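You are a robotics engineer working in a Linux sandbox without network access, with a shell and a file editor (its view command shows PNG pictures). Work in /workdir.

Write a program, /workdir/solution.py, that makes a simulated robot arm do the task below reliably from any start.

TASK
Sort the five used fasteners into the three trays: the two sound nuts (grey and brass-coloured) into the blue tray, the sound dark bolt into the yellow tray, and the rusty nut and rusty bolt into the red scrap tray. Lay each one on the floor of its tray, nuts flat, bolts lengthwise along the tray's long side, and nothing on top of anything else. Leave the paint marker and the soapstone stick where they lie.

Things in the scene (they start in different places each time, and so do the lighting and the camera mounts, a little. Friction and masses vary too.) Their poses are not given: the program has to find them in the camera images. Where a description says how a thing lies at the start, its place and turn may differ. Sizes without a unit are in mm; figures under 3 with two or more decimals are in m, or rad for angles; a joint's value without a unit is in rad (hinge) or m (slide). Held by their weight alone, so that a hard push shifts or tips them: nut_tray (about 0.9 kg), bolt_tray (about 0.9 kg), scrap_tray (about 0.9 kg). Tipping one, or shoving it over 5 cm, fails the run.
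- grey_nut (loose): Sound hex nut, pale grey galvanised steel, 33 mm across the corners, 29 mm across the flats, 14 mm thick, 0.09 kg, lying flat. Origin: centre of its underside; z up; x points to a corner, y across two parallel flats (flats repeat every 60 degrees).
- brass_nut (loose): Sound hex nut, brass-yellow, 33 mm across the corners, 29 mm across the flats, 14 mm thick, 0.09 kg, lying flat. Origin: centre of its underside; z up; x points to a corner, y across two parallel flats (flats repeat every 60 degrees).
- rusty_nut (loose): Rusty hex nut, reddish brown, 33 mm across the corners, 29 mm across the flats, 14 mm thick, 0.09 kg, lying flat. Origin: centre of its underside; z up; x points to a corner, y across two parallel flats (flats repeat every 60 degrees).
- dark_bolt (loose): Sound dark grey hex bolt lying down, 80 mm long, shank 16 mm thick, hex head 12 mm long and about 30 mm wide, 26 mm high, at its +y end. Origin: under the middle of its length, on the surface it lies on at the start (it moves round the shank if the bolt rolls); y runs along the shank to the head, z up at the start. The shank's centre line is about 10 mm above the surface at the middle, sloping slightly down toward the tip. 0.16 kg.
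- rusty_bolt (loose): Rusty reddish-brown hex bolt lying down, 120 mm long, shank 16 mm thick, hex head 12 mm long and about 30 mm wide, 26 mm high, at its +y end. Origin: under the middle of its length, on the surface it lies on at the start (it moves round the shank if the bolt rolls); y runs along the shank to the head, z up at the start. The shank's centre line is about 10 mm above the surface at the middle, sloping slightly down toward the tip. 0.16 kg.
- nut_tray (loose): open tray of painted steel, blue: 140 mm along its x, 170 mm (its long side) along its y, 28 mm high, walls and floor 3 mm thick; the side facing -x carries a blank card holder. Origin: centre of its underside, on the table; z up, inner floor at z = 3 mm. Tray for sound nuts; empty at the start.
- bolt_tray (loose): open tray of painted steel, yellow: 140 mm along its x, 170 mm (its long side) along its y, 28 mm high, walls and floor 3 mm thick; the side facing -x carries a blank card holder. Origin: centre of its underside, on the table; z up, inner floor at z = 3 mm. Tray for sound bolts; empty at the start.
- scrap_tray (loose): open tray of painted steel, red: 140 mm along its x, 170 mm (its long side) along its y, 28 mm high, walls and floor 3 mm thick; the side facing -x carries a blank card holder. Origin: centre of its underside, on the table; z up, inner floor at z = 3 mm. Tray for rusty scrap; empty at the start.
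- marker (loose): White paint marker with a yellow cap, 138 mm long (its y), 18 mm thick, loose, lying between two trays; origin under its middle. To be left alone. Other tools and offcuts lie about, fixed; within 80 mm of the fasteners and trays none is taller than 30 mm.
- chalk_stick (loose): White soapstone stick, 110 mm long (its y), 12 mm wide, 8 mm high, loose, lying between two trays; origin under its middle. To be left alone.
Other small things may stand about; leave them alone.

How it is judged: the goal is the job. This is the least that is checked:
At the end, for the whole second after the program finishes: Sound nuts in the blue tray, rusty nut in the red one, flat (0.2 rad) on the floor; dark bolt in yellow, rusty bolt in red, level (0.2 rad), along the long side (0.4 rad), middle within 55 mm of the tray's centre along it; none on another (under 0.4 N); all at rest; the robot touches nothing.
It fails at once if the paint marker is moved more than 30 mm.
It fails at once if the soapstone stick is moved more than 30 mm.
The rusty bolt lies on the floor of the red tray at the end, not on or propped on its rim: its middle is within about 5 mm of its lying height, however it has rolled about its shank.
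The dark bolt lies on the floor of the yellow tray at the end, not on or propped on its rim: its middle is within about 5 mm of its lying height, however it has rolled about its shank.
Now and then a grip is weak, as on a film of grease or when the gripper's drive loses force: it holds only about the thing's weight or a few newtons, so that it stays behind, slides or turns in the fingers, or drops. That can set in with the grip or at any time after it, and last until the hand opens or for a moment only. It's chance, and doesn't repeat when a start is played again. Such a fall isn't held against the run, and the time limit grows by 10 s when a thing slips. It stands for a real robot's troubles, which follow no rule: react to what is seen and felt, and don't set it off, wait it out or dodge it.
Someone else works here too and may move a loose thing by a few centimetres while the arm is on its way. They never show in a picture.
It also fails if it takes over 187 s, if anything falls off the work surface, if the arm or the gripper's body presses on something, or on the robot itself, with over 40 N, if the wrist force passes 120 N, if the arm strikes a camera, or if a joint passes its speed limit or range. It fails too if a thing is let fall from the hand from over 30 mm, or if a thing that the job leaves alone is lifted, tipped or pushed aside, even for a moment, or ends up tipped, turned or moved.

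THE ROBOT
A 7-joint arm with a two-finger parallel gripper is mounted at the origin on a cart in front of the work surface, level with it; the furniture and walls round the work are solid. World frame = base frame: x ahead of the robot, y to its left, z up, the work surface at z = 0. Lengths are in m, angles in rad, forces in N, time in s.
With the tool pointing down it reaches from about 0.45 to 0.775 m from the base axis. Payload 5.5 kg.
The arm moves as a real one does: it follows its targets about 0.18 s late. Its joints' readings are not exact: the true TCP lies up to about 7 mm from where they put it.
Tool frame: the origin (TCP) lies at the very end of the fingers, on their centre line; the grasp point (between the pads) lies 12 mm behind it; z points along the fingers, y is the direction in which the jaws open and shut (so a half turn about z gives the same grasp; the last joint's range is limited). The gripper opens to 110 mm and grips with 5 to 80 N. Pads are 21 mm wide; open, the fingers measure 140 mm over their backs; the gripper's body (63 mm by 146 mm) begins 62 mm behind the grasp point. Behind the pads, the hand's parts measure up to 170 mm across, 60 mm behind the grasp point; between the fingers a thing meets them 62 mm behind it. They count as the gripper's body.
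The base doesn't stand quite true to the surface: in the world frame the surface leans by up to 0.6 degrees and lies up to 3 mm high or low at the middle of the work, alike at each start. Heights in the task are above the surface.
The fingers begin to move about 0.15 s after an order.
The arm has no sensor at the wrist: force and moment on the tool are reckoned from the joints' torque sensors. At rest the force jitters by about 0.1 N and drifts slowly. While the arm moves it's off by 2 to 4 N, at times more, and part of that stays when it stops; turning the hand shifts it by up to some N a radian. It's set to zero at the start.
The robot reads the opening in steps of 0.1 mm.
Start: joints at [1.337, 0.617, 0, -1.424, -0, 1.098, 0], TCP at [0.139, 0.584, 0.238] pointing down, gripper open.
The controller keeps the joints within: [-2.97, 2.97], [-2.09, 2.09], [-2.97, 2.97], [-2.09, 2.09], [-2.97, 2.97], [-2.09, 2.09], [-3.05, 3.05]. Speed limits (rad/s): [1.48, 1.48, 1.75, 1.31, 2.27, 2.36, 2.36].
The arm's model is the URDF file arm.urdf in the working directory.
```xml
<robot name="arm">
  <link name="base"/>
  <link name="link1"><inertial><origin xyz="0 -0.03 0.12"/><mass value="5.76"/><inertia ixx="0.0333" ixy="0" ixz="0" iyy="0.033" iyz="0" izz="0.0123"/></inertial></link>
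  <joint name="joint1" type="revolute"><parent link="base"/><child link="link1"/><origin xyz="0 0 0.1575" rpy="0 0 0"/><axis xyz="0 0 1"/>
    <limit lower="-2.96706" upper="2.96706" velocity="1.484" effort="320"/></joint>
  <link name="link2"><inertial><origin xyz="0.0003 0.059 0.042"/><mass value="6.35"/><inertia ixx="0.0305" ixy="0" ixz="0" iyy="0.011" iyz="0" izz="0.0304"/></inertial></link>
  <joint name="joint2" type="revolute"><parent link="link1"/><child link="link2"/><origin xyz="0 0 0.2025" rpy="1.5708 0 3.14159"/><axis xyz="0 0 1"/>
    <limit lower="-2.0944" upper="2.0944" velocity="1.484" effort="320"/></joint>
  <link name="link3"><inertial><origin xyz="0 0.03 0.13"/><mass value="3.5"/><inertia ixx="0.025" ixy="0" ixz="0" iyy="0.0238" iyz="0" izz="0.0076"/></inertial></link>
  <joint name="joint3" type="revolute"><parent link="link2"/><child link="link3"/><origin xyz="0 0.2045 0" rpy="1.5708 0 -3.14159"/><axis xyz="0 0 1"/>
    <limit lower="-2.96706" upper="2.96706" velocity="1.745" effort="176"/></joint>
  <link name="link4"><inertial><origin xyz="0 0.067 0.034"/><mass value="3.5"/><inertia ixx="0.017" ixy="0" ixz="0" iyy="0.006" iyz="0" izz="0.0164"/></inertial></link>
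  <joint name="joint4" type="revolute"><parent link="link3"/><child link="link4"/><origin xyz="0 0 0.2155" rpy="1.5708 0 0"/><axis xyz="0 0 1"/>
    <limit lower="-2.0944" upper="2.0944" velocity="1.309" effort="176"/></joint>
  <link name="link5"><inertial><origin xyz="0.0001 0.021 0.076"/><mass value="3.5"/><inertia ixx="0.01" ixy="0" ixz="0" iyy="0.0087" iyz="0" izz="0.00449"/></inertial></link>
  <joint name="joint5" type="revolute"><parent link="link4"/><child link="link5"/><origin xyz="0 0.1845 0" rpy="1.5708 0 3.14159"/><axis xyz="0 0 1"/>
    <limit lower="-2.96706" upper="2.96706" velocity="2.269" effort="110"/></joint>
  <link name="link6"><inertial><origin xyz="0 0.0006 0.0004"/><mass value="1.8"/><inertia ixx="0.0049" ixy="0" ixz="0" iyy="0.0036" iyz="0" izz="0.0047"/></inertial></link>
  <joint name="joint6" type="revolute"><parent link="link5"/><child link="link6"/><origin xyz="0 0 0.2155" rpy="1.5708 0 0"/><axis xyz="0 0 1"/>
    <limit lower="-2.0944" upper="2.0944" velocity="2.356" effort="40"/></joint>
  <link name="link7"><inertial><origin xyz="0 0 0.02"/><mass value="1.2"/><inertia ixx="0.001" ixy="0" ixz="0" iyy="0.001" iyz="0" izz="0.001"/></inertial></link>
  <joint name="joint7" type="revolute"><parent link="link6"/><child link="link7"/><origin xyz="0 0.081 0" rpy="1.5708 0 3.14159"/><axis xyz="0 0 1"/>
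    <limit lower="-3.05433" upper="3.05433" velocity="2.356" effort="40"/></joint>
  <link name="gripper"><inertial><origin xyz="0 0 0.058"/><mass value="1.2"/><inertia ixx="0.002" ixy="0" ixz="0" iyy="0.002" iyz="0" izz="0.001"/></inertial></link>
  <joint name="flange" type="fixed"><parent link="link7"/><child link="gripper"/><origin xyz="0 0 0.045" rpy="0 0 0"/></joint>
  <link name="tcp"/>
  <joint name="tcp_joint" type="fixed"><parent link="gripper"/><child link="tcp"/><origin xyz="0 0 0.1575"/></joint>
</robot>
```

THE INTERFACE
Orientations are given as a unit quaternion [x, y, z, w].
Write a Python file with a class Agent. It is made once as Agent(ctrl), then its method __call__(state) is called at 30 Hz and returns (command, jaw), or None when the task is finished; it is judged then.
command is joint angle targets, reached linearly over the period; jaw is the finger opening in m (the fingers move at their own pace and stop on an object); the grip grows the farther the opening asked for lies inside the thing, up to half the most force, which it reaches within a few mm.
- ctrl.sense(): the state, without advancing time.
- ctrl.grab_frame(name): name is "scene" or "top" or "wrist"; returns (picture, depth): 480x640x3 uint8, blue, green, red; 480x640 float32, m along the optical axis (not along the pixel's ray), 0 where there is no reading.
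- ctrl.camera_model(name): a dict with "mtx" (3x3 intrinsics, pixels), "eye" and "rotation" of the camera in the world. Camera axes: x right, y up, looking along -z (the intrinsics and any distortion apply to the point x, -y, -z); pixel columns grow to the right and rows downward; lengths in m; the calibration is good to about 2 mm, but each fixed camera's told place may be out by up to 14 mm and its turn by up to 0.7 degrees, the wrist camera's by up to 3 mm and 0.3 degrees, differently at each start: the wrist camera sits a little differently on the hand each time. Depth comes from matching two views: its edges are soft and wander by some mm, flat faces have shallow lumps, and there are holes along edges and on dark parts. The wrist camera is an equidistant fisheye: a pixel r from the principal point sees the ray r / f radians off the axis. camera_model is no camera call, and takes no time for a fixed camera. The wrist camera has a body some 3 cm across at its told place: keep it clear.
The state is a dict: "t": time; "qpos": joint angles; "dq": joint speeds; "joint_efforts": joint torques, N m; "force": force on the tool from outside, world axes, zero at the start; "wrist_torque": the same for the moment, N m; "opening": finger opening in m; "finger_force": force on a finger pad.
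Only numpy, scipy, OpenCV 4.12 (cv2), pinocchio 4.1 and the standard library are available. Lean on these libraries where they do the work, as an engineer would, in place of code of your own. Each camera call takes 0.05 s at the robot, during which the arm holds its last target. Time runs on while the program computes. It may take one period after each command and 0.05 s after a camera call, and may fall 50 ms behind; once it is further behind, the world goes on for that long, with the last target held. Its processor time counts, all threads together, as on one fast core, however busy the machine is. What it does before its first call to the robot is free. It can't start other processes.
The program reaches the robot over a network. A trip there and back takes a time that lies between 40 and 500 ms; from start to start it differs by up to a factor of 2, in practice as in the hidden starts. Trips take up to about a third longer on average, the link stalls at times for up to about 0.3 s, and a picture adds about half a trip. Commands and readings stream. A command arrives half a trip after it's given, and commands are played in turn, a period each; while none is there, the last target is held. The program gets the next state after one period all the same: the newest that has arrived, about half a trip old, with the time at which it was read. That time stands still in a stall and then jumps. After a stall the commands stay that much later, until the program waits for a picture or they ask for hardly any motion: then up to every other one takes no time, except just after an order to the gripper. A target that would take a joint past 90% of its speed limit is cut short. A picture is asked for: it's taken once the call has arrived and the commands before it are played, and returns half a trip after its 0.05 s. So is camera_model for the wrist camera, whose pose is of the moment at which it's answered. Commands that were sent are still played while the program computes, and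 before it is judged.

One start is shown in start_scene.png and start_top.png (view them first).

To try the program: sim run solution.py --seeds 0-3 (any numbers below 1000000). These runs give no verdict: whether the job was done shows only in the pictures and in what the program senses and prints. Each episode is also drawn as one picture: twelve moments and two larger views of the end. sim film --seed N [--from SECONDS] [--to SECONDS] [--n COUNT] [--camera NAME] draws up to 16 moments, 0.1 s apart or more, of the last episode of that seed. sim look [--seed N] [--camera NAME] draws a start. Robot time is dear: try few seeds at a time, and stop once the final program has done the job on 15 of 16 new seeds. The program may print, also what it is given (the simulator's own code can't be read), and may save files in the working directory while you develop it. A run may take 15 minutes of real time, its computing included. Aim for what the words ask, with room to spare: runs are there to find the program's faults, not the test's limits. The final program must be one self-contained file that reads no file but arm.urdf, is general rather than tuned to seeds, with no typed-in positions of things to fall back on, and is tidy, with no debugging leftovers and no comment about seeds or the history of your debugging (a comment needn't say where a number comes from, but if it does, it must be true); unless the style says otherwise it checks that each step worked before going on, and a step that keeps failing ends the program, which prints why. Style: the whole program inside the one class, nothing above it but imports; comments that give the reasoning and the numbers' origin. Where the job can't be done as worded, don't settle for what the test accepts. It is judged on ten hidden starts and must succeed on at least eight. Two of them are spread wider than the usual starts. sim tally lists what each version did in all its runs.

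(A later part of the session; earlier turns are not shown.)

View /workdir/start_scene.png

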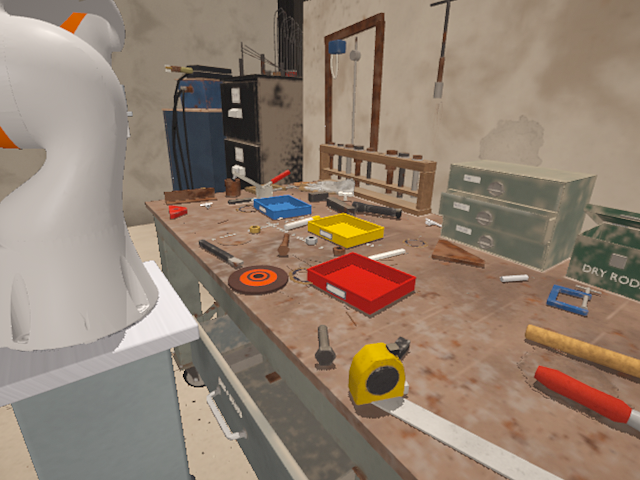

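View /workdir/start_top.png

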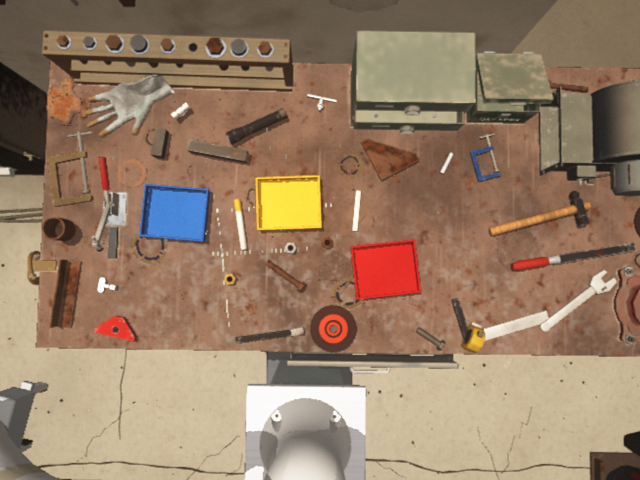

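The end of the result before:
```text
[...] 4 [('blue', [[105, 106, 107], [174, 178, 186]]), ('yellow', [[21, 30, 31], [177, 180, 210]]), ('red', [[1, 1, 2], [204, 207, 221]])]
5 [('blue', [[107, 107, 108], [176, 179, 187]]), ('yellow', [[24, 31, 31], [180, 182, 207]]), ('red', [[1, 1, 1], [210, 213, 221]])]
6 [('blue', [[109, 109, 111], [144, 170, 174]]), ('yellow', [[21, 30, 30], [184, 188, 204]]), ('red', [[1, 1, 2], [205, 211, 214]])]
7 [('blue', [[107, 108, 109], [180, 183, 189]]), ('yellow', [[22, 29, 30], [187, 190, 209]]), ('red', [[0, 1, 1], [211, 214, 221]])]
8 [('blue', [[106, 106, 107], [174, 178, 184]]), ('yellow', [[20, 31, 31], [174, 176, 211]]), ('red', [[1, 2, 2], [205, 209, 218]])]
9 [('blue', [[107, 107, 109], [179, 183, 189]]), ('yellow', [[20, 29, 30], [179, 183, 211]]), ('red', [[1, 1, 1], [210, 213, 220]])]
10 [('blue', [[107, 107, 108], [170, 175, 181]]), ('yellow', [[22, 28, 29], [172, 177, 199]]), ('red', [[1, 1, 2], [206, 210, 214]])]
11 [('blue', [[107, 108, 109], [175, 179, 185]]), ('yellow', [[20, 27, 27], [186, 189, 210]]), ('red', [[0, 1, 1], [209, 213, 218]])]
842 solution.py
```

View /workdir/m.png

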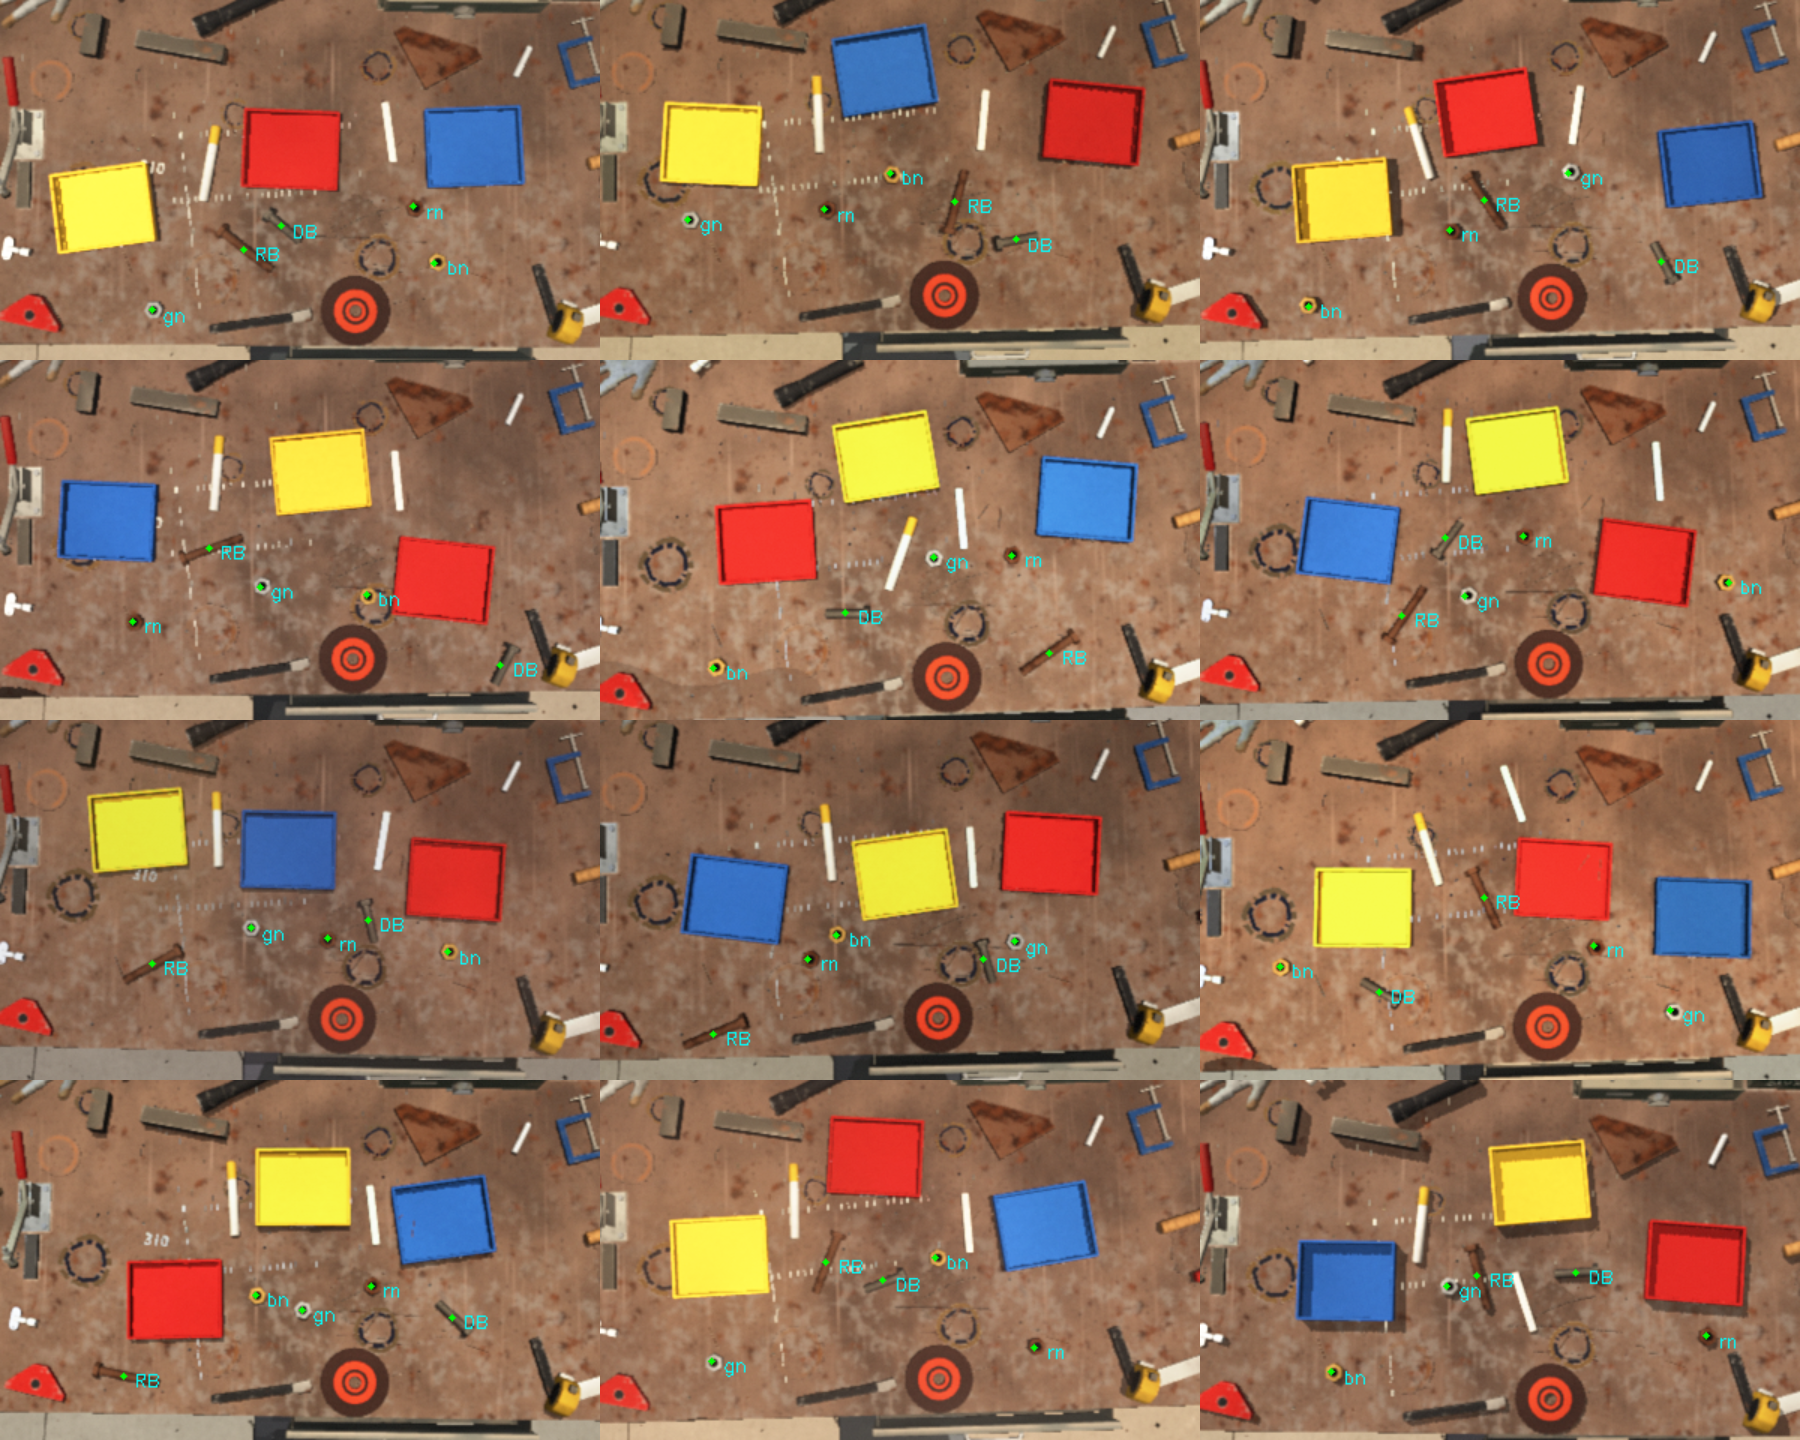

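```bash
cd /workdir; python3 - <<'E'
s=open('solution.py').read()
s=s.replace("if saturation < 95:","if saturation < 115:").replace('"brass" if 15 <= hue < 40','"brass" if 14 <= hue < 40').replace('"yellow": (21, 36)','"yellow": (18, 36)')
s=s.replace("        self.ctrl = ctrl\n","        self.ctrl = ctrl\n        cv2.setNumThreads(1)   # all threads' time counts, so more of them gain nothing\n")
open('solution.py','w').write(s)
E
cat > dev/off_w.py <<'E'
import sys,pickle,time,numpy as np,cv2,pinocchio as pin
sys.path.insert(0,'.')
from solution import Agent
np.set_printoptions(precision=4,suppress=True,linewidth=200)
class C:
    def __init__(s,d): s.d=d
    def sense(s): return s.d['st']
    def grab_frame(s,n): return s.d[n][0]
    def camera_model(s,n): return s.d[n][1]
class A(Agent):
    def set_jaw(s,o): return iter(())
    def finish(s,c):
        r=Agent.finish(c); s.cols.append((r,cv2.cvtColor(np.median(c,0).astype(np.uint8)[None,None],cv2.COLOR_BGR2HSV)[0,0].tolist())); return r
    def fit(s,part,points,starts,**k):
        p=Agent.fit(s,part,points,starts,**k)
        s.fits.append(None if p is None else round(float((np.abs(s.distance(part,s.apply(p.inverse(),points)))<.001).mean()),2));return p
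c=C(pickle.load(open('data/p2_457879.pkl','rb')));a=A(c);a.cols=[];list(a.calibrate());t=time.time();list(a.survey());print(time.time()-t)
top,fr,log=pickle.load(open('data/p1.pkl','rb'))
for tag,f,m,st in fr:
    c.d['wrist']=(f,m);c.d['st']=st;a.q=st['qpos'];t=time.time()
    g=a.look()
    try:
        while 1: next(g)
    except StopIteration as e: v=e.value
    print(tag,round(time.time()-t,2),a.trays,v.plane)
    for p in a.parts:
        a.cols=[];a.fits=[];t=time.time();ok=a.find(p,v,a.forward(a.q).translation[:2]+[.03,0])
        print('    ',p.name,ok,round(time.time()-t,2),a.fits,*((p.pose.translation,pin.rpy.matrixToRpy(p.pose.rotation),[x for x in a.cols if x[0]==p.finish][0]) if ok else ()))
E
python3 dev/off_w.py
```

```text
2.0213980674743652
high 0.07 {'blue': array([ 0.6049, -0.2794,  0.0304]), 'yellow': array([0.487 , 0.3762, 0.1425]), 'red': array([ 0.59  ,  0.0457, -0.0419])} [-0.002  -0.0048 -0.0003]
     rusty bolt False 0.44 []
     dark bolt True 0.15 [0.98] [0.423  0.1404 0.0124] [-0.0066 -0.0492  0.91  ] ('steel', [12, 114, 67])
     rusty nut True 0.53 [None, 0.78] [0.404  0.1166 0.0114] [ 0.2235 -0.0532  0.8908] ('rust', [12, 115, 69])
     grey nut True 1.74 [None, None, None, None, None, None, 0.75] [0.4688 0.0775 0.0166] [ 0.218  -0.2994  0.4363] ('steel', [18, 49, 62])
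     brass nut False 0.53 [None, None]
bolts 0.07 {'blue': array([ 0.6049, -0.2794,  0.0304]), 'yellow': array([0.4864, 0.3766, 0.1383]), 'red': array([ 0.5901,  0.0457, -0.0383])} [-0.0031 -0.0032 -0.0003]
     rusty bolt True 0.17 [0.99] [0.4116 0.1256 0.0115] [ 0.0221 -0.0458  0.9127] ('rust', [12, 132, 126])
     dark bolt True 0.14 [1.0] [0.4512 0.0575 0.0115] [ 0.0169 -0.0757  0.8771] ('steel', [17, 50, 71])
     rusty nut True 0.54 [None, 0.79] [0.383  0.0955 0.0112] [-0.2735 -0.0764 -2.7062] ('rust', [12, 128, 128])
     grey nut True 1.28 [None, None, None, None, 0.78] [0.5159 0.1992 0.0104] [ 0.2167 -0.0336 -0.0558] ('steel', [17, 53, 77])
     brass nut False 0.1 []
boltslow 0.08 {'blue': array([ 0.6049, -0.2794,  0.0304]), 'yellow': array([0.4876, 0.3766, 0.1338]), 'red': array([ 0.5902,  0.0453, -0.0421])} [-0.0031 -0.003  -0.0004]
     rusty bolt True 0.21 [1.0] [0.4115 0.1257 0.0116] [-0.0058 -0.0461  0.9075] ('rust', [11, 129, 150])
     dark bolt True 0.18 [0.99] [0.4512 0.0575 0.0115] [ 0.0099 -0.0763  0.8764] ('steel', [16, 52, 84])
     rusty nut True 0.87 [None, 0.79] [0.3888 0.089  0.0069] [ 0.5064 -0.3318  1.3649] ('rust', [12, 128, 153])
     grey nut True 1.41 [None, None, None, None, 0.81] [0.5141 0.1948 0.0092] [ 0.2322 -0.1347  0.3472] ('steel', [17, 50, 82])
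     brass nut False 0.07 []
rn 0.06 {'blue': array([ 0.5956, -0.2818,  0.036 ]), 'yellow': array([0.4876, 0.3766, 0.1338]), 'red': array([ 0.5899,  0.0432, -0.0431])} [-0.004   0.0006  0.0013]
     rusty bolt False 0.35 []
     dark bolt False 0.34 []
     rusty nut True 0.04 [1.0] [ 0.4843 -0.1794  0.0079] [ 0.0056 -0.0048  0.2025] ('rust', [10, 127, 88])
     grey nut False 0.06 []
     brass nut True 0.04 [0.99] [ 0.3885 -0.2177  0.0081] [-0.0049 -0.0005  0.1638] ('brass', [19, 148, 138])
rnlow 0.06 {'blue': array([ 0.5963, -0.2831,  0.033 ]), 'yellow': array([0.4876, 0.3766, 0.1338]), 'red': array([ 0.5902,  0.0429, -0.0395])} [-0.0038  0.0007  0.0011]
     rusty bolt False 0.35 []
     dark bolt False 0.32 []
     rusty nut True 0.04 [0.99] [ 0.485  -0.1791  0.0079] [-0.0012  0.01    0.2559] ('rust', [11, 129, 89])
     grey nut False 0.06 []
     brass nut False 0.06 []
rnlow90 0.05 {'blue': array([ 0.5934, -0.2831,  0.0375]), 'yellow': array([0.4876, 0.3766, 0.1338]), 'red': array([ 0.5884,  0.0427, -0.0407])} [-0.0089 -0.0036  0.0028]
     rusty bolt False 0.37 []
     dark bolt False 0.33 []
     rusty nut True 0.05 [0.99] [ 0.485  -0.1805  0.0079] [-0.0021  0.0005  0.247 ] ('rust', [11, 123, 89])
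     grey nut False 0.06 []
     brass nut True 0.04 [1.0] [ 0.3889 -0.219   0.0079] [0.0097 0.0025 0.1144] ('brass', [19, 148, 134])
rnlow-90 0.05 {'blue': array([ 0.5945, -0.2844,  0.0334]), 'yellow': array([0.4876, 0.3766, 0.1338]), 'red': array([ 0.5884,  0.0427, -0.0407])} [ 0.0008 -0.0038 -0.002 ]
     rusty bolt False 0.37 []
     dark bolt False 0.37 [None, None]
     rusty nut True 0.04 [1.0] [ 0.4862 -0.1783  0.0079] [0.0001 0.0103 0.2082] ('rust', [11, 124, 97])
     grey nut False 0.06 []
     brass nut True 0.04 [0.99] [ 0.3895 -0.2176  0.0079] [0.0011 0.0007 0.1892] ('brass', [19, 147, 147])
bn 0.07 {'blue': array([ 0.5944, -0.2815,  0.0382]), 'yellow': array([0.4876, 0.3766, 0.1338]), 'red': array([ 0.5901,  0.0426, -0.0506])} [-0.0035  0.0019  0.0012]
     rusty bolt False 0.36 []
     dark bolt False 0.32 []
     rusty nut True 0.04 [0.99] [ 0.4856 -0.1777  0.0079] [-0.0007  0.0041  0.2555] ('rust', [11, 151, 157])
     grey nut False 0.06 []
     brass nut True 0.04 [1.0] [ 0.3884 -0.2175  0.008 ] [-0.0093  0.0054  0.1734] ('brass', [19, 148, 141])
closed 0.06 {'blue': array([ 0.5957, -0.2821,  0.0358]), 'yellow': array([0.4876, 0.3766, 0.1338]), 'red': array([ 0.5907,  0.043 , -0.0468])} [-0.0041 -0.0005  0.0006]
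     rusty bolt False 0.36 []
     dark bolt True 0.13 [1.0] [0.4526 0.0594 0.0118] [ 0.0197 -0.0726  0.8756] ('steel', [17, 61, 137])
     rusty nut True 0.04 [0.99] [ 0.4849 -0.1798  0.0079] [ 0.0055 -0.0003  0.2735] ('rust', [11, 132, 87])
     grey nut True 0.73 [None, None, 0.88] [0.438  0.043  0.0111] [ 0.3865 -0.0842  0.8754] ('steel', [17, 54, 108])
     brass nut True 0.05 [0.99] [ 0.3888 -0.2183  0.008 ] [0.0073 0.0202 0.1704] ('brass', [19, 148, 138])
closedlow 0.06 {'blue': array([ 0.596 , -0.282 ,  0.0403]), 'yellow': array([0.4876, 0.3766, 0.1338]), 'red': array([ 0.5906,  0.0435, -0.0415])} [-0.0039 -0.0001  0.0004]
     rusty bolt False 0.33 []
     dark bolt True 0.12 [1.0] [0.4528 0.0593 0.0118] [ 0.014  -0.0727  0.8731] ('steel', [17, 59, 129])
     rusty nut True 0.06 [0.99] [ 0.4849 -0.1797  0.0079] [-0.0016  0.0027  0.2768] ('rust', [10, 130, 90])
     grey nut True 0.85 [None, None, 0.9] [0.437  0.0441 0.0118] [ 0.4279 -0.0911  0.9246] ('steel', [18, 60, 124])
     brass nut False 0.08 []
touch 0.08 {'blue': array([ 0.5946, -0.2824,  0.0369]), 'yellow': array([0.4876, 0.3766, 0.1338]), 'red': array([ 0.5908,  0.0436, -0.0412])} [-0.0038 -0.0001  0.0002]
     rusty bolt False 0.37 []
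     dark bolt True 0.12 [0.99] [0.4528 0.0593 0.0117] [ 0.0081 -0.068   0.8699] ('steel', [17, 58, 127])
     rusty nut True 0.04 [1.0] [ 0.4851 -0.1798  0.0079] [-0.0008  0.009   0.2527] ('rust', [10, 130, 90])
     grey nut False 0.06 []
     brass nut False 0.06 []
tray 0.06 {'blue': array([ 0.5946, -0.2824,  0.0369]), 'yellow': array([0.4898, 0.3773, 0.1325]), 'red': array([ 0.5913,  0.0447, -0.0472])} [-0.0036 -0.0025  0.0002]
     rusty bolt False 0.37 []
     dark bolt False 0.36 [None, None]
     rusty nut False 0.06 []
     grey nut False 0.27 [None]
     brass nut True 0.49 [None, 0.77] [0.6173 0.1811 0.0111] [ 0.3233 -0.0084 -0.1194] ('brass', [25, 244, 239])
gn 0.05 {'blue': array([ 0.5946, -0.2824,  0.0369]), 'yellow': array([0.486 , 0.3755, 0.1318]), 'red': array([ 0.5913,  0.0447, -0.0472])} [-0.001  -0.0056 -0.0013]
     rusty bolt True 0.14 [0.99] [0.4112 0.1246 0.0115] [-0.0313 -0.0475  0.91  ] ('rust', [11, 132, 106])
     dark bolt False 0.39 [None, None, None, None]
     rusty nut False 0.72 [None, None, None]
     grey nut True 0.04 [1.0] [0.3037 0.2876 0.0083] [0.007  0.0068 0.5986] ('steel', [20, 24, 94])
     brass nut False 0.06 []
```

```bash
cd /workdir; python3 - <<'E'
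s=open('solution.py').read()
def rep(a,b):
    global s
    assert s.count(a)==1,(a,s.count(a)); s=s.replace(a,b)
rep("TIP_GAP = 0.0035             #","TIP_GAP = 0.003              #")
rep("""        cloud[..., 2] -= cloud[..., :2] @ plane[:2] + plane[2]
""","""        plane[2] += 0.001   # things at rest measure 1 mm too high over the plane as fitted
        cloud[..., 2] -= cloud[..., :2] @ plane[:2] + plane[2]
""")
rep("""        view = self.make_view(frames[0][0], cloud, valid)
""","""        view = self.make_view(frames[0][0], cloud, valid)
        view.grey_below = 118   # measured saturation from here: steel up to 95, the rest from 140
""")
rep("""        view.carried = local[carried]
""","""        view.carried = local[carried]
        view.eye = (tool * self.mount).translation
        view.grey_below = 92    # measured saturation from here: steel up to 65, the rest from 114
""")
rep("self.finish(colours[near[metal]]) ==","self.finish(colours[near[metal]], view.grey_below) ==")
rep("def finish(colours):","def finish(colours, grey_below):")
rep("if saturation < 115:","if saturation < grey_below:")
rep("""                pose = self.fit(part, points, self.starts(part, rough, points))
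""","""                pose = self.fit(part, points, self.starts(part, rough, points),
                                lambda pose: self.plausible(part, pose, view))
""")
rep("""        pose = self.fit(part, view.carried, starts, need_head=False)
""","""        pose = self.fit(part, view.carried, starts, lambda pose: True)
""")
rep("def fit(self, part, points, starts, need_head=True):","""def plausible(self, part, pose, view):
        \"\"\"Rules out poses that fit the points of some other thing, such as a rod or the marker.\"\"\"
        if self.apply(pose, part.outline)[:, 2].min() < -0.0025:
            return False
        offsets = np.abs(view.points[:, :2] - pose.translation[:2]).max(1)
        points = self.thin(view.points[offsets < (part.length or self.NUT_FLATS) / 2 + 0.02], 4000)
        local = self.apply(pose.inverse(), points)
        on_surface = np.abs(self.distance(part, local)) < 0.001
        if part.length:
            head = on_surface & (np.hypot(local[:, 1], local[:, 2]) > self.HEAD_FLATS / 2 - 0.002)
            if head.sum() < 8:
                return False
        # The camera cannot have seen anything through the fastener.
        sight = self.apply(pose.inverse(), view.eye) - local
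        sight /= np.linalg.norm(sight, axis=1, keepdims=True)
        along = local + np.arange(0.002, 0.04, 0.003)[:, None, None] * sight
        through = self.distance(part, along).min(0) < -0.002
        return through.sum() < 0.05 * on_surface.sum()

    def fit(self, part, points, starts, accept):""")
rep("best, best_share = None, 0.75","best, best_share = None, 0.8   # a true fit has 98% of the points, unless others touch it")
rep("""            local = self.apply(pose.inverse(), points)
            on_surface = np.abs(self.distance(part, local)) < 0.001   # twice the depth noise
            # Without a head it is one of the rods that lie about.
            head = on_surface & (np.hypot(local[:, 1], local[:, 2]) > self.HEAD_FLATS / 2 - 0.002)
            if on_surface.mean() > best_share and not (part.length and need_head and head.sum() < 10):
                best, best_share = pose, on_surface.mean()
            if best_share > 0.92:
""","""            distance = self.distance(part, self.apply(pose.inverse(), points))
            share = np.mean(np.abs(distance) < 0.001)   # twice the depth noise
            if share > best_share and accept(pose):
                best, best_share = pose, share
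            if best_share > 0.94:
""")
rep("for level in (0.008, 0.014, 0.020):","for level in (0.007, 0.013, 0.019):")
rep("self.candidates(part, view, grid, 0.007)","self.candidates(part, view, grid, 0.0065)")
open('solution.py','w').write(s)
E
sed -i 's/def finish(s,c):/def finish(s,c,g):/; s/Agent.finish(c)/Agent.finish(c,g)/; s/starts,\*\*k/starts,k/g' dev/off_w.py dev/off_top.py; python3 dev/off_w.py | grep -v 'False.*\[\]$' | cut -c1-150
cat > dev/rec.py <<'E'
import pickle,os,numpy as np,pinocchio as pin
ns={};exec(open('solution.py').read(),ns)
np.set_printoptions(precision=4,suppress=True,linewidth=200)
class Agent(ns['Agent']):
    def __init__(s,c):
        s.log=[];s.fr=[]
        class P:
            sense=c.sense
            def camera_model(_,n):
                m=c.camera_model(n);s.fr.append(('model',n,m));return m
            def grab_frame(_,n):
                f=c.grab_frame(n);s.fr.append(('frame',n,f,c.sense(),s.held and s.held.name));return f
        P.sense=staticmethod(c.sense)
        super().__init__(P())
    def find(s,p,v,spot):
        r=super().find(p,v,spot);s.say(f"  find {p.name} {r} "+(f"{p.pose.translation} {pin.rpy.matrixToRpy(p.pose.rotation)}" if r else ''));return r
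    def find_in_hand(s,p,v):
        b=p.in_hand;r=super().find_in_hand(p,v);s.say(f"  hand {r} n={len(v.carried)} {b.translation}->{p.in_hand.translation} {pin.log3(p.in_hand.rotation@b.rotation.T)} F={s.state['finger_force']:.1f} w={s.state['opening']:.4f}");return r
    def __call__(s,st):
        r=super().__call__(st);s.log.append((st,s.q.copy(),s.jaw))
        if r is None:
            k=int(abs([f for f in s.fr if f[:2]==('model','top')][0][2]['eye'][0])*1e6);pickle.dump((s.fr,s.log),open(f'data/r_{k}.pkl','wb'));print('saved',k)
        return r
E
sim run dev/rec.py --seeds 0
```

```text
2.243971824645996
high 0.09 {'blue': array([ 0.6049, -0.2793,  0.0281]), 'yellow': array([0.4871, 0.3765, 0.1434]), 'red': array([ 0.59  ,  0.0458, -0.0404])} [-0.002  
     rusty bolt True 0.21 [0.99] [0.411  0.125  0.0104] [ 0.0003 -0.049   0.9103] ('rust', [12, 114, 67])
     dark bolt True 0.18 [0.99] [0.4511 0.0574 0.0105] [ 0.0031 -0.0724  0.8667] ('steel', [18, 53, 62])
     rusty nut False 1.91 [None, None, None, None, None, None]
     grey nut False 1.75 [None, None, None, None, None, None]
     brass nut False 0.69 [None, None]
bolts 0.1 {'blue': array([ 0.6049, -0.2793,  0.0281]), 'yellow': array([0.4867, 0.3766, 0.1382]), 'red': array([ 0.5902,  0.0458, -0.0403])} [-0.0031 
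     rusty bolt True 0.25 [0.99] [0.4116 0.1256 0.0105] [ 0.0221 -0.0458  0.9127] ('rust', [12, 132, 126])
     dark bolt True 0.24 [1.0] [0.4512 0.0575 0.0105] [ 0.0169 -0.0757  0.8771] ('steel', [17, 50, 71])
     rusty nut False 2.23 [None, None, None, None, None, None]
     grey nut False 2.38 [None, None, None, None, None, None, None]
boltslow 0.06 {'blue': array([ 0.6049, -0.2793,  0.0281]), 'yellow': array([0.4873, 0.3766, 0.1355]), 'red': array([ 0.59  ,  0.0456, -0.036 ])} [-0.0
     rusty bolt True 0.2 [1.0] [0.4115 0.1257 0.0106] [-0.0058 -0.0461  0.9075] ('rust', [11, 129, 150])
     dark bolt True 0.17 [0.99] [0.4512 0.0575 0.0105] [ 0.0099 -0.0763  0.8764] ('steel', [16, 52, 84])
     rusty nut False 2.08 [None, None, None, None, None, None]
     grey nut False 2.09 [None, None, None, None, None, None, None]
rn 0.08 {'blue': array([ 0.5958, -0.2819,  0.0295]), 'yellow': array([0.4873, 0.3766, 0.1355]), 'red': array([ 0.5896,  0.0431, -0.0401])} [-0.004   0
     rusty nut True 0.07 [1.0] [ 0.4843 -0.1794  0.0069] [ 0.0056 -0.0048  0.2025] ('rust', [10, 127, 88])
     brass nut True 0.07 [0.99] [ 0.3885 -0.2177  0.0071] [-0.0049 -0.0005  0.1638] ('brass', [19, 148, 138])
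rnlow 0.09 {'blue': array([ 0.5964, -0.2835,  0.0335]), 'yellow': array([0.4873, 0.3766, 0.1355]), 'red': array([ 0.5902,  0.0429, -0.0388])} [-0.0038
     rusty nut True 0.05 [0.99] [ 0.485  -0.1791  0.0069] [-0.0012  0.01    0.2559] ('rust', [11, 129, 89])
rnlow90 0.06 {'blue': array([ 0.5936, -0.2831,  0.0379]), 'yellow': array([0.4873, 0.3766, 0.1355]), 'red': array([ 0.5879,  0.0426, -0.0387])} [-0.00
     rusty nut True 0.06 [0.99] [ 0.485  -0.1805  0.0069] [-0.0021  0.0005  0.247 ] ('rust', [11, 123, 89])
     brass nut True 0.06 [1.0] [ 0.3889 -0.219   0.0069] [0.0097 0.0025 0.1144] ('brass', [19, 148, 134])
rnlow-90 0.07 {'blue': array([ 0.5945, -0.2843,  0.0322]), 'yellow': array([0.4873, 0.3766, 0.1355]), 'red': array([ 0.5879,  0.0426, -0.0387])} [ 0.0
     rusty nut True 0.06 [1.0] [ 0.4862 -0.1783  0.0069] [0.0001 0.0103 0.2082] ('rust', [11, 124, 97])
     brass nut True 0.07 [0.99] [ 0.3895 -0.2176  0.0069] [0.0011 0.0007 0.1892] ('brass', [19, 147, 147])
bn 0.09 {'blue': array([ 0.5944, -0.2816,  0.035 ]), 'yellow': array([0.4873, 0.3766, 0.1355]), 'red': array([ 0.5904,  0.0426, -0.0493])} [-0.0035  0
     rusty nut True 0.07 [0.99] [ 0.4856 -0.1777  0.0069] [-0.0007  0.0041  0.2555] ('rust', [11, 151, 157])
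     brass nut True 0.08 [1.0] [ 0.3884 -0.2175  0.007 ] [-0.0093  0.0054  0.1734] ('brass', [19, 148, 141])
closed 0.09 {'blue': array([ 0.5956, -0.2821,  0.038 ]), 'yellow': array([0.4873, 0.3766, 0.1355]), 'red': array([ 0.5907,  0.043 , -0.0508])} [-0.004
     dark bolt True 0.16 [1.0] [0.4526 0.0594 0.0108] [ 0.0197 -0.0726  0.8756] ('steel', [17, 61, 137])
     rusty nut True 0.06 [0.99] [ 0.4849 -0.1798  0.0069] [ 0.0055 -0.0003  0.2735] ('rust', [11, 132, 87])
     grey nut False 0.95 [None, None, None]
     brass nut True 0.06 [0.99] [ 0.3888 -0.2183  0.007 ] [0.0073 0.0202 0.1704] ('brass', [19, 148, 138])
closedlow 0.06 {'blue': array([ 0.5958, -0.282 ,  0.0375]), 'yellow': array([0.4873, 0.3766, 0.1355]), 'red': array([ 0.5909,  0.0435, -0.0478])} [-0.
     dark bolt True 0.15 [1.0] [0.4528 0.0593 0.0108] [ 0.014  -0.0727  0.8731] ('steel', [17, 59, 129])
     rusty nut True 0.07 [0.99] [ 0.4849 -0.1797  0.0069] [-0.0016  0.0027  0.2768] ('rust', [10, 130, 90])
     grey nut False 1.06 [None, None, None]
touch 0.07 {'blue': array([ 0.5949, -0.2824,  0.0355]), 'yellow': array([0.4873, 0.3766, 0.1355]), 'red': array([ 0.5912,  0.0435, -0.0449])} [-0.0038
     dark bolt True 0.15 [0.99] [0.4528 0.0593 0.0107] [ 0.0081 -0.068   0.8699] ('steel', [17, 58, 127])
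     rusty nut True 0.06 [1.0] [ 0.4851 -0.1798  0.0069] [-0.0008  0.009   0.2527] ('rust', [10, 130, 90])
tray 0.09 {'blue': array([ 0.5949, -0.2824,  0.0355]), 'yellow': array([0.4896, 0.3772, 0.1329]), 'red': array([ 0.5912,  0.0442, -0.043 ])} [-0.0036 
     dark bolt False 0.4 [None, None]
     grey nut False 0.37 [None]
     brass nut False 0.59 [None, None]
gn 0.06 {'blue': array([ 0.5949, -0.2824,  0.0355]), 'yellow': array([0.486 , 0.3753, 0.1298]), 'red': array([ 0.5912,  0.0442, -0.043 ])} [-0.001  -0
     rusty bolt True 0.16 [0.99] [0.4112 0.1246 0.0105] [-0.0313 -0.0475  0.91  ] ('rust', [11, 132, 106])
     dark bolt False 0.4 [None, None, None, None]
     rusty nut False 0.82 [None, None, None]
     grey nut True 0.06 [1.0] [0.3037 0.2876 0.0073] [0.007  0.0068 0.5986] ('steel', [20, 24, 94])
seed 0: ran (80.32 s, 6.36 s of it while the program computed)
  peaks (forces smoothed over 0.04 s; joint_speed as a share of its limit): {'wrist_N': 12.3, 'joint_speed': 0.66}
  printed:
       6.0 s    find rusty bolt True [0.412  0.1261 0.0107] [ 0.0081 -0.0481  0.908 ]
       7.4 s    find rusty bolt True [0.4111 0.1247 0.0105] [ 0.0062 -0.0463  0.9107]
      10.2 s  rusty bolt: slipped from the fingers
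      11.9 s    find rusty bolt True [0.4097 0.1234 0.0106] [-0.0114 -0.047   0.9097]
      13.2 s    find rusty bolt True [0.4097 0.1231 0.0105] [-0.0094 -0.047   0.9113]
      17.7 s    hand True n=8413 [ 0.008   0.     -0.0075]->[ 0.0084 -0.0001 -0.0075] [-0.0047  0.0089 -0.0019] F=40.0 w=0.0152
      22.2 s    find rusty bolt True [0.6123 0.0446 0.0135] [-0.0168 -0.0478  1.5242]
      22.2 s  rusty bolt lies in the red tray
      24.2 s    find dark bolt True [0.451  0.0572 0.0105] [ 0.0066 -0.0726  0.8715]
      25.6 s    find dark bolt True [0.4515 0.0573 0.0105] [ 0.0121 -0.0728  0.8729]
      30.6 s    hand True n=6373 [ 0.008   0.     -0.0074]->[ 0.0081 -0.0001 -0.0075] [-0.0075  0.007  -0.0031] F=40.0 w=0.0152
      35.0 s    find dark bolt True [0.4903 0.3774 0.0137] [-0.0078 -0.0744  1.6995]
      35.0 s  dark bolt lies in the yellow tray
      37.8 s    find rusty nut True [ 0.4847 -0.1804  0.0069] [ 0.0044 -0.0037  0.1837]
      39.1 s    find rusty nut True [ 0.485  -0.1793  0.0069] [-0.0028  0.0014  0.2374]
      43.0 s    hand True n=3862 [-0.      0.     -0.0039]->[-0.0001 -0.0002 -0.0038] [-0.0042  0.0057 -0.044 ] F=40.0 w=0.0282
      47.0 s    find rusty nut True [0.5571 0.0462 0.0099] [ 0.0032 -0.0091 -0.0333]
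      47.0 s  rusty nut lies in the red tray
      49.0 s    find grey nut True [0.3029 0.2864 0.0073] [-0.0044  0.0031  0.614 ]
      50.1 s    find grey nut True [0.3042 0.2866 0.0073] [0.0031 0.0013 0.5997]
      57.0 s    hand True n=3809 [-0.      0.     -0.0043]->[ 0.0002  0.0001 -0.0041] [ 0.003   0.0019 -0.0038] F=40.0 w=0.0282
      61.0 s    find grey nut True [ 0.6233 -0.283   0.0098] [-0.0012 -0.0079 -0.0484]
      61.0 s  grey nut lies in the blue tray
      63.5 s    find brass nut True [ 0.387  -0.2169  0.007 ] [-0.0019 -0.0048  0.1735]
      64.6 s    find brass nut True [ 0.3885 -0.2176  0.007 ] [-0.0047  0.0006  0.1274]
      68.7 s    hand True n=3720 [-0.     0.    -0.004]->[-0.0002 -0.0002 -0.004 ] [-0.0109  0.0083 -0.0407] F=40.0 w=0.0282
      72.6 s    find brass nut True [ 0.5661 -0.285   0.0098] [-0.0031 -0.0055 -0.0248]
      72.6 s  brass nut lies in the blue tray
      76.5 s  all five fasteners lie in their trays
    saved 457879
seed 0 drawn, picture: /workdir/pics/film_16_0.png
1 run
```

View /workdir/pics/film_16_0.png

```bash
cd /workdir; cat > dev/lg.py <<'E'
import sys,pickle,numpy as np,pinocchio as pin
np.set_printoptions(precision=4,suppress=True,linewidth=200)
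m=pin.buildModelFromUrdf('arm.urdf');dd=m.createData()
fr,log=pickle.load(open(f'data/r_{sys.argv[1]}.pkl','rb'))
def fk(q): pin.framesForwardKinematics(m,dd,q);return dd.oMf[m.getFrameId('tcp')].translation.copy()
for st,q,j in log[::int(sys.argv[4]) if len(sys.argv)>4 else 1]:
    if float(sys.argv[2])<st['t']<float(sys.argv[3]): print(f"{st['t']:.2f}",fk(st['qpos']),f"{fk(q)[2]:.4f} jaw {j:.4f} {st['opening']:.4f} ff {st['finger_force']:.1f}",st['force'].round(1))
E
python3 dev/lg.py 457879 8.2 10.8 2; echo; python3 dev/lg.py 457879 18.3 21 2
```

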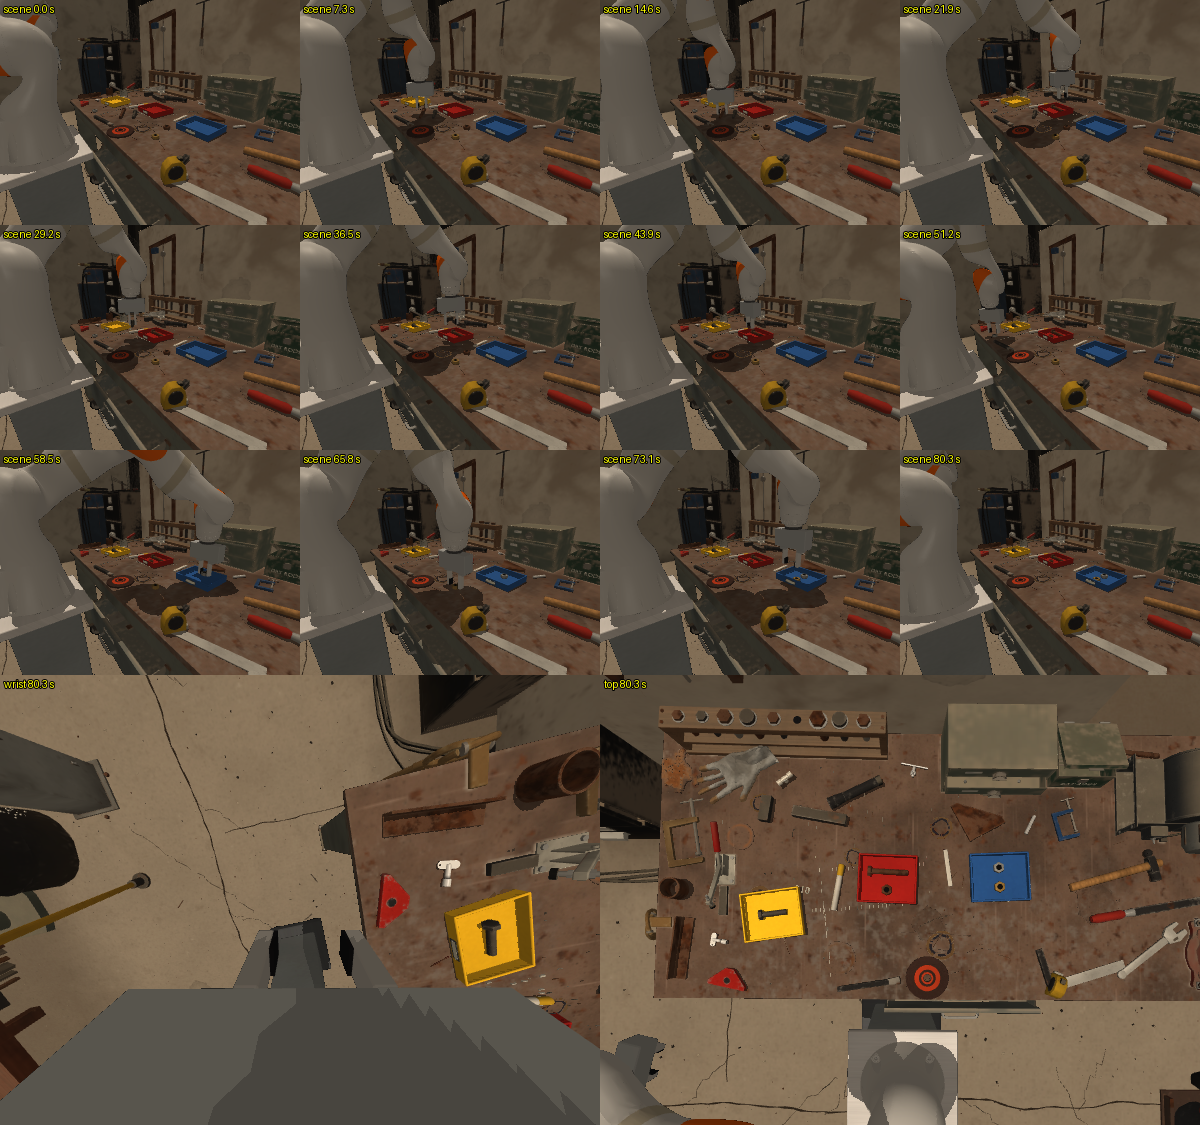

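```text
8.23 [0.416  0.1311 0.0363] 0.0173 jaw 0.0340 0.0340 ff 0.0 [ 1.4 -0.8  1.2]
8.30 [0.416  0.131  0.0339] 0.0122 jaw 0.0340 0.0340 ff 0.0 [ 1.1 -0.5  1.5]
8.37 [0.4161 0.131  0.0305] 0.0078 jaw 0.0340 0.0340 ff 0.0 [ 1.5 -1.4  1. ]
8.43 [0.416  0.131  0.0263] 0.0045 jaw 0.0340 0.0340 ff 0.0 [ 0.9 -1.   1. ]
8.50 [0.416  0.131  0.0216] 0.0025 jaw 0.0340 0.0340 ff 0.0 [2.3 0.1 0.3]
8.57 [0.4161 0.131  0.0168] 0.0016 jaw 0.0340 0.0340 ff 0.0 [ 1.6 -0.   0.5]
8.63 [0.416  0.131  0.0122] 0.0014 jaw 0.0340 0.0340 ff 0.0 [ 0.9 -1.  -0.6]
8.70 [0.416  0.131  0.0084] 0.0014 jaw 0.0140 0.0340 ff 0.0 [ 1.  -0.4  0.1]
8.77 [0.416  0.131  0.0054] 0.0014 jaw 0.0140 0.0340 ff 0.0 [ 1.9 -0.5 -0.9]
8.83 [0.4159 0.131  0.0035] 0.0014 jaw 0.0140 0.0340 ff 0.0 [ 1.4 -0.1 -0.3]
8.90 [0.4159 0.131  0.0025] 0.0014 jaw 0.0140 0.0340 ff 0.0 [ 1.3 -0.1 -0.3]
8.97 [0.416  0.131  0.0019] 0.0014 jaw 0.0140 0.0310 ff 0.0 [ 1.  -0.7  0.2]
9.03 [0.4159 0.131  0.0017] 0.0014 jaw 0.0140 0.0186 ff 0.0 [ 0.9 -0.9  0.3]
9.10 [0.416  0.131  0.0015] 0.0014 jaw 0.0140 0.0154 ff 32.8 [ 0.6 -1.1  2. ]
9.17 [0.416  0.131  0.0015] 0.0014 jaw 0.0140 0.0152 ff 40.0 [ 0.2 -1.3  3.9]
9.23 [0.416  0.131  0.0015] 0.0014 jaw 0.0140 0.0152 ff 40.0 [-0.  -1.4  4.5]
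9.30 [0.416  0.131  0.0015] 0.0018 jaw 0.0140 0.0155 ff 17.7 [ 0.7 -0.9  1.2]
9.37 [0.416  0.131  0.0014] 0.0038 jaw 0.0140 0.0156 ff 15.1 [ 0.9 -0.9  1.6]
9.43 [0.416  0.131  0.0015] 0.0085 jaw 0.0140 0.0156 ff 15.0 [ 0.8 -1.   1.7]
9.50 [0.416  0.131  0.0015] 0.0161 jaw 0.0140 0.0156 ff 15.0 [ 0.8 -0.8  0.6]
9.57 [0.416  0.131  0.0018] 0.0265 jaw 0.0140 0.0156 ff 15.0 [ 0.7 -0.9 -1.4]
9.63 [0.4159 0.131  0.0031] 0.0388 jaw 0.0140 0.0156 ff 15.0 [ 0.6 -0.9 -2.6]
9.70 [0.4159 0.1309 0.0063] 0.0522 jaw 0.0140 0.0156 ff 15.0 [ 1.3 -2.  -4. ]
9.77 [0.4158 0.1309 0.0118] 0.0656 jaw 0.0140 0.0156 ff 15.0 [ 0.4 -1.2 -3.6]
9.83 [0.4159 0.131  0.0197] 0.0780 jaw 0.0140 0.0154 ff 14.9 [ 2.3 -0.2 -2.5]
9.90 [0.416  0.131  0.0299] 0.0883 jaw 0.0140 0.0144 ff 0.0 [ 1.1 -0.9 -1.1]
9.97 [0.4162 0.1311 0.0416] 0.0959 jaw 0.0140 0.0141 ff 0.0 [ 0.5 -2.1 -1.8]
10.03 [0.4163 0.1311 0.0541] 0.1006 jaw 0.0140 0.0140 ff 0.0 [ 0.3  0.8 -2.3]
10.10 [0.4164 0.1311 0.0664] 0.1027 jaw 0.0140 0.0140 ff 0.0 [2.2 0.3 1.1]
10.17 [0.4164 0.1311 0.0775] 0.1030 jaw 0.0140 0.0140 ff 0.0 [ 2.3 -0.4 -1.1]
10.23 [0.4164 0.1311 0.0868] 0.1030 jaw 0.0260 0.0140 ff 0.0 [ 1.7 -1.4 -0.4]
10.30 [0.4163 0.1311 0.0937] 0.1030 jaw 0.0260 0.0140 ff 0.0 [ 2.2 -0.9  0.3]
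10.37 [0.4162 0.1311 0.0982] 0.1030 jaw 0.0260 0.0140 ff 0.0 [ 0.9 -0.8  0.6]
10.43 [0.4162 0.1311 0.1006] 0.1030 jaw 0.0260 0.0140 ff 0.0 [ 1.6 -0.3 -0.9]
10.50 [0.4161 0.131  0.1019] 0.1030 jaw 0.0260 0.0170 ff 0.0 [ 1.4  0.6 -1.1]
10.57 [0.416  0.131  0.1025] 0.1030 jaw 0.0260 0.0238 ff 0.0 [ 1.2  0.1 -1.3]
10.63 [0.416  0.131  0.1027] 0.1030 jaw 0.0260 0.0254 ff 0.0 [ 1.5  0.1 -1. ]
10.70 [0.416  0.131  0.1029] 0.1030 jaw 0.0260 0.0259 ff 0.0 [ 1.7  0.2 -1.1]
10.77 [0.416  0.131  0.1029] 0.1030 jaw 0.0260 0.0260 ff 0.0 [ 1.4  0.2 -0.9]

18.32 [0.613  0.0438 0.103 ] 0.0970 jaw 0.0140 0.0152 ff 40.0 [-1.2 -1.3 -2.1]
18.39 [0.6131 0.0471 0.1029] 0.0889 jaw 0.0140 0.0152 ff 40.0 [-1.4 -0.7 -1.6]
18.46 [0.6132 0.0489 0.1028] 0.0778 jaw 0.0140 0.0152 ff 40.0 [-1.1 -1.  -0.5]
18.52 [0.6132 0.0498 0.1018] 0.0647 jaw 0.0140 0.0152 ff 40.0 [-1.1 -0.9  0.9]
18.59 [0.6133 0.0502 0.0988] 0.0512 jaw 0.0140 0.0152 ff 40.0 [-1.2 -0.1  0.7]
18.66 [0.6134 0.0504 0.0933] 0.0389 jaw 0.0140 0.0152 ff 40.0 [-1.9  1.  -0.2]
18.73 [0.6135 0.0504 0.0848] 0.0292 jaw 0.0140 0.0152 ff 40.0 [-3.   0.2 -0.9]
18.79 [0.6135 0.0506 0.0742] 0.0229 jaw 0.0140 0.0152 ff 40.0 [-1.4  1.  -0.3]
18.86 [0.6135 0.0505 0.0623] 0.0201 jaw 0.0140 0.0152 ff 40.0 [-0.9 -0.3 -0.8]
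18.93 [0.6134 0.0506 0.0503] 0.0196 jaw 0.0140 0.0152 ff 40.0 [-0.5  0.  -1.6]
18.99 [0.6133 0.0505 0.0396] 0.0194 jaw 0.0140 0.0152 ff 40.0 [-1.8  0.1 -3.3]
19.06 [0.6132 0.0505 0.0313] 0.0184 jaw 0.0140 0.0152 ff 40.0 [-0.2 -0.3 -3.1]
19.12 [0.6131 0.0505 0.0257] 0.0163 jaw 0.0140 0.0152 ff 40.0 [-1.5  1.1 -2.1]
19.19 [0.6131 0.0506 0.0225] 0.0136 jaw 0.0140 0.0152 ff 40.0 [-2.6  1.6 -2.4]
19.26 [0.6131 0.0505 0.0208] 0.0109 jaw 0.0140 0.0152 ff 40.0 [-1.4  1.5 -1.5]
19.32 [0.6132 0.0505 0.0194] 0.0089 jaw 0.0140 0.0152 ff 40.0 [-2.2  1.  -1.6]
19.39 [0.6132 0.0505 0.0177] 0.0078 jaw 0.0140 0.0152 ff 40.0 [-2.3  0.4 -1.7]
19.46 [0.6132 0.0505 0.0155] 0.0076 jaw 0.0140 0.0152 ff 40.0 [-1.4  0.8 -1.2]
19.52 [0.6132 0.0505 0.0132] 0.0076 jaw 0.0140 0.0152 ff 40.0 [-1.   0.8 -1.2]
19.59 [0.6132 0.0505 0.011 ] 0.0076 jaw 0.0140 0.0152 ff 40.0 [-0.4  2.  -1.1]
19.66 [0.6131 0.0505 0.0094] 0.0076 jaw 0.0260 0.0152 ff 40.0 [-1.2  2.2 -0.5]
19.73 [0.6131 0.0505 0.0085] 0.0076 jaw 0.0260 0.0152 ff 40.0 [-1.   1.3 -0.1]
19.79 [0.6131 0.0506 0.008 ] 0.0076 jaw 0.0260 0.0152 ff 40.0 [-1.3  1.3 -0.1]
19.86 [0.6131 0.0506 0.0078] 0.0076 jaw 0.0260 0.0152 ff 40.0 [-1.1  1.1 -0.1]
19.93 [0.6132 0.0506 0.0077] 0.0076 jaw 0.0260 0.0182 ff 0.0 [-1.   1.1  1.3]
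19.99 [0.6132 0.0505 0.0077] 0.0076 jaw 0.0260 0.0241 ff 0.0 [-1.1  1.2  1.4]
20.06 [0.6132 0.0506 0.0076] 0.0076 jaw 0.0260 0.0255 ff 0.0 [-1.1  1.2  1.4]
20.12 [0.6132 0.0505 0.0076] 0.0076 jaw 0.0260 0.0259 ff 0.0 [-1.3  1.4  1.4]
20.19 [0.6132 0.0505 0.0076] 0.0076 jaw 0.0260 0.0260 ff 0.0 [-1.1  1.3  1.3]
20.26 [0.6132 0.0505 0.0076] 0.0076 jaw 0.0260 0.0260 ff 0.0 [-1.1  1.4  1.3]
20.32 [0.6132 0.0505 0.0076] 0.0080 jaw 0.0260 0.0260 ff 0.0 [-1.1  1.4  1.3]
20.39 [0.6132 0.0505 0.0076] 0.0103 jaw 0.0260 0.0260 ff 0.0 [-1.2  1.2  1.4]
20.46 [0.6132 0.0505 0.0076] 0.0157 jaw 0.0260 0.0260 ff 0.0 [-1.2  1.3  1.3]
20.52 [0.6132 0.0505 0.0076] 0.0242 jaw 0.0260 0.0260 ff 0.0 [-1.   1.2  1.2]
20.59 [0.6132 0.0505 0.008 ] 0.0354 jaw 0.0260 0.0260 ff 0.0 [-0.8  1.5  0.4]
20.66 [0.6131 0.0506 0.0096] 0.0485 jaw 0.0260 0.0260 ff 0.0 [-0.3  1.2 -1.4]
20.73 [0.6131 0.0505 0.0131] 0.0622 jaw 0.0260 0.0260 ff 0.0 [-0.7  1.6 -1.8]
20.79 [0.613  0.0505 0.0192] 0.0752 jaw 0.0260 0.0260 ff 0.0 [-1.5  0.8 -2. ]
20.86 [0.6131 0.0506 0.0279] 0.0865 jaw 0.0260 0.0260 ff 0.0 [-1.7 -0.2 -2.4]
20.93 [0.6132 0.0506 0.0388] 0.0950 jaw 0.0260 0.0260 ff 0.0 [-2.6  1.  -4. ]
20.99 [0.6134 0.0505 0.0509] 0.1003 jaw 0.0260 0.0260 ff 0.0 [-1.5 -0.2 -0.6]
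```

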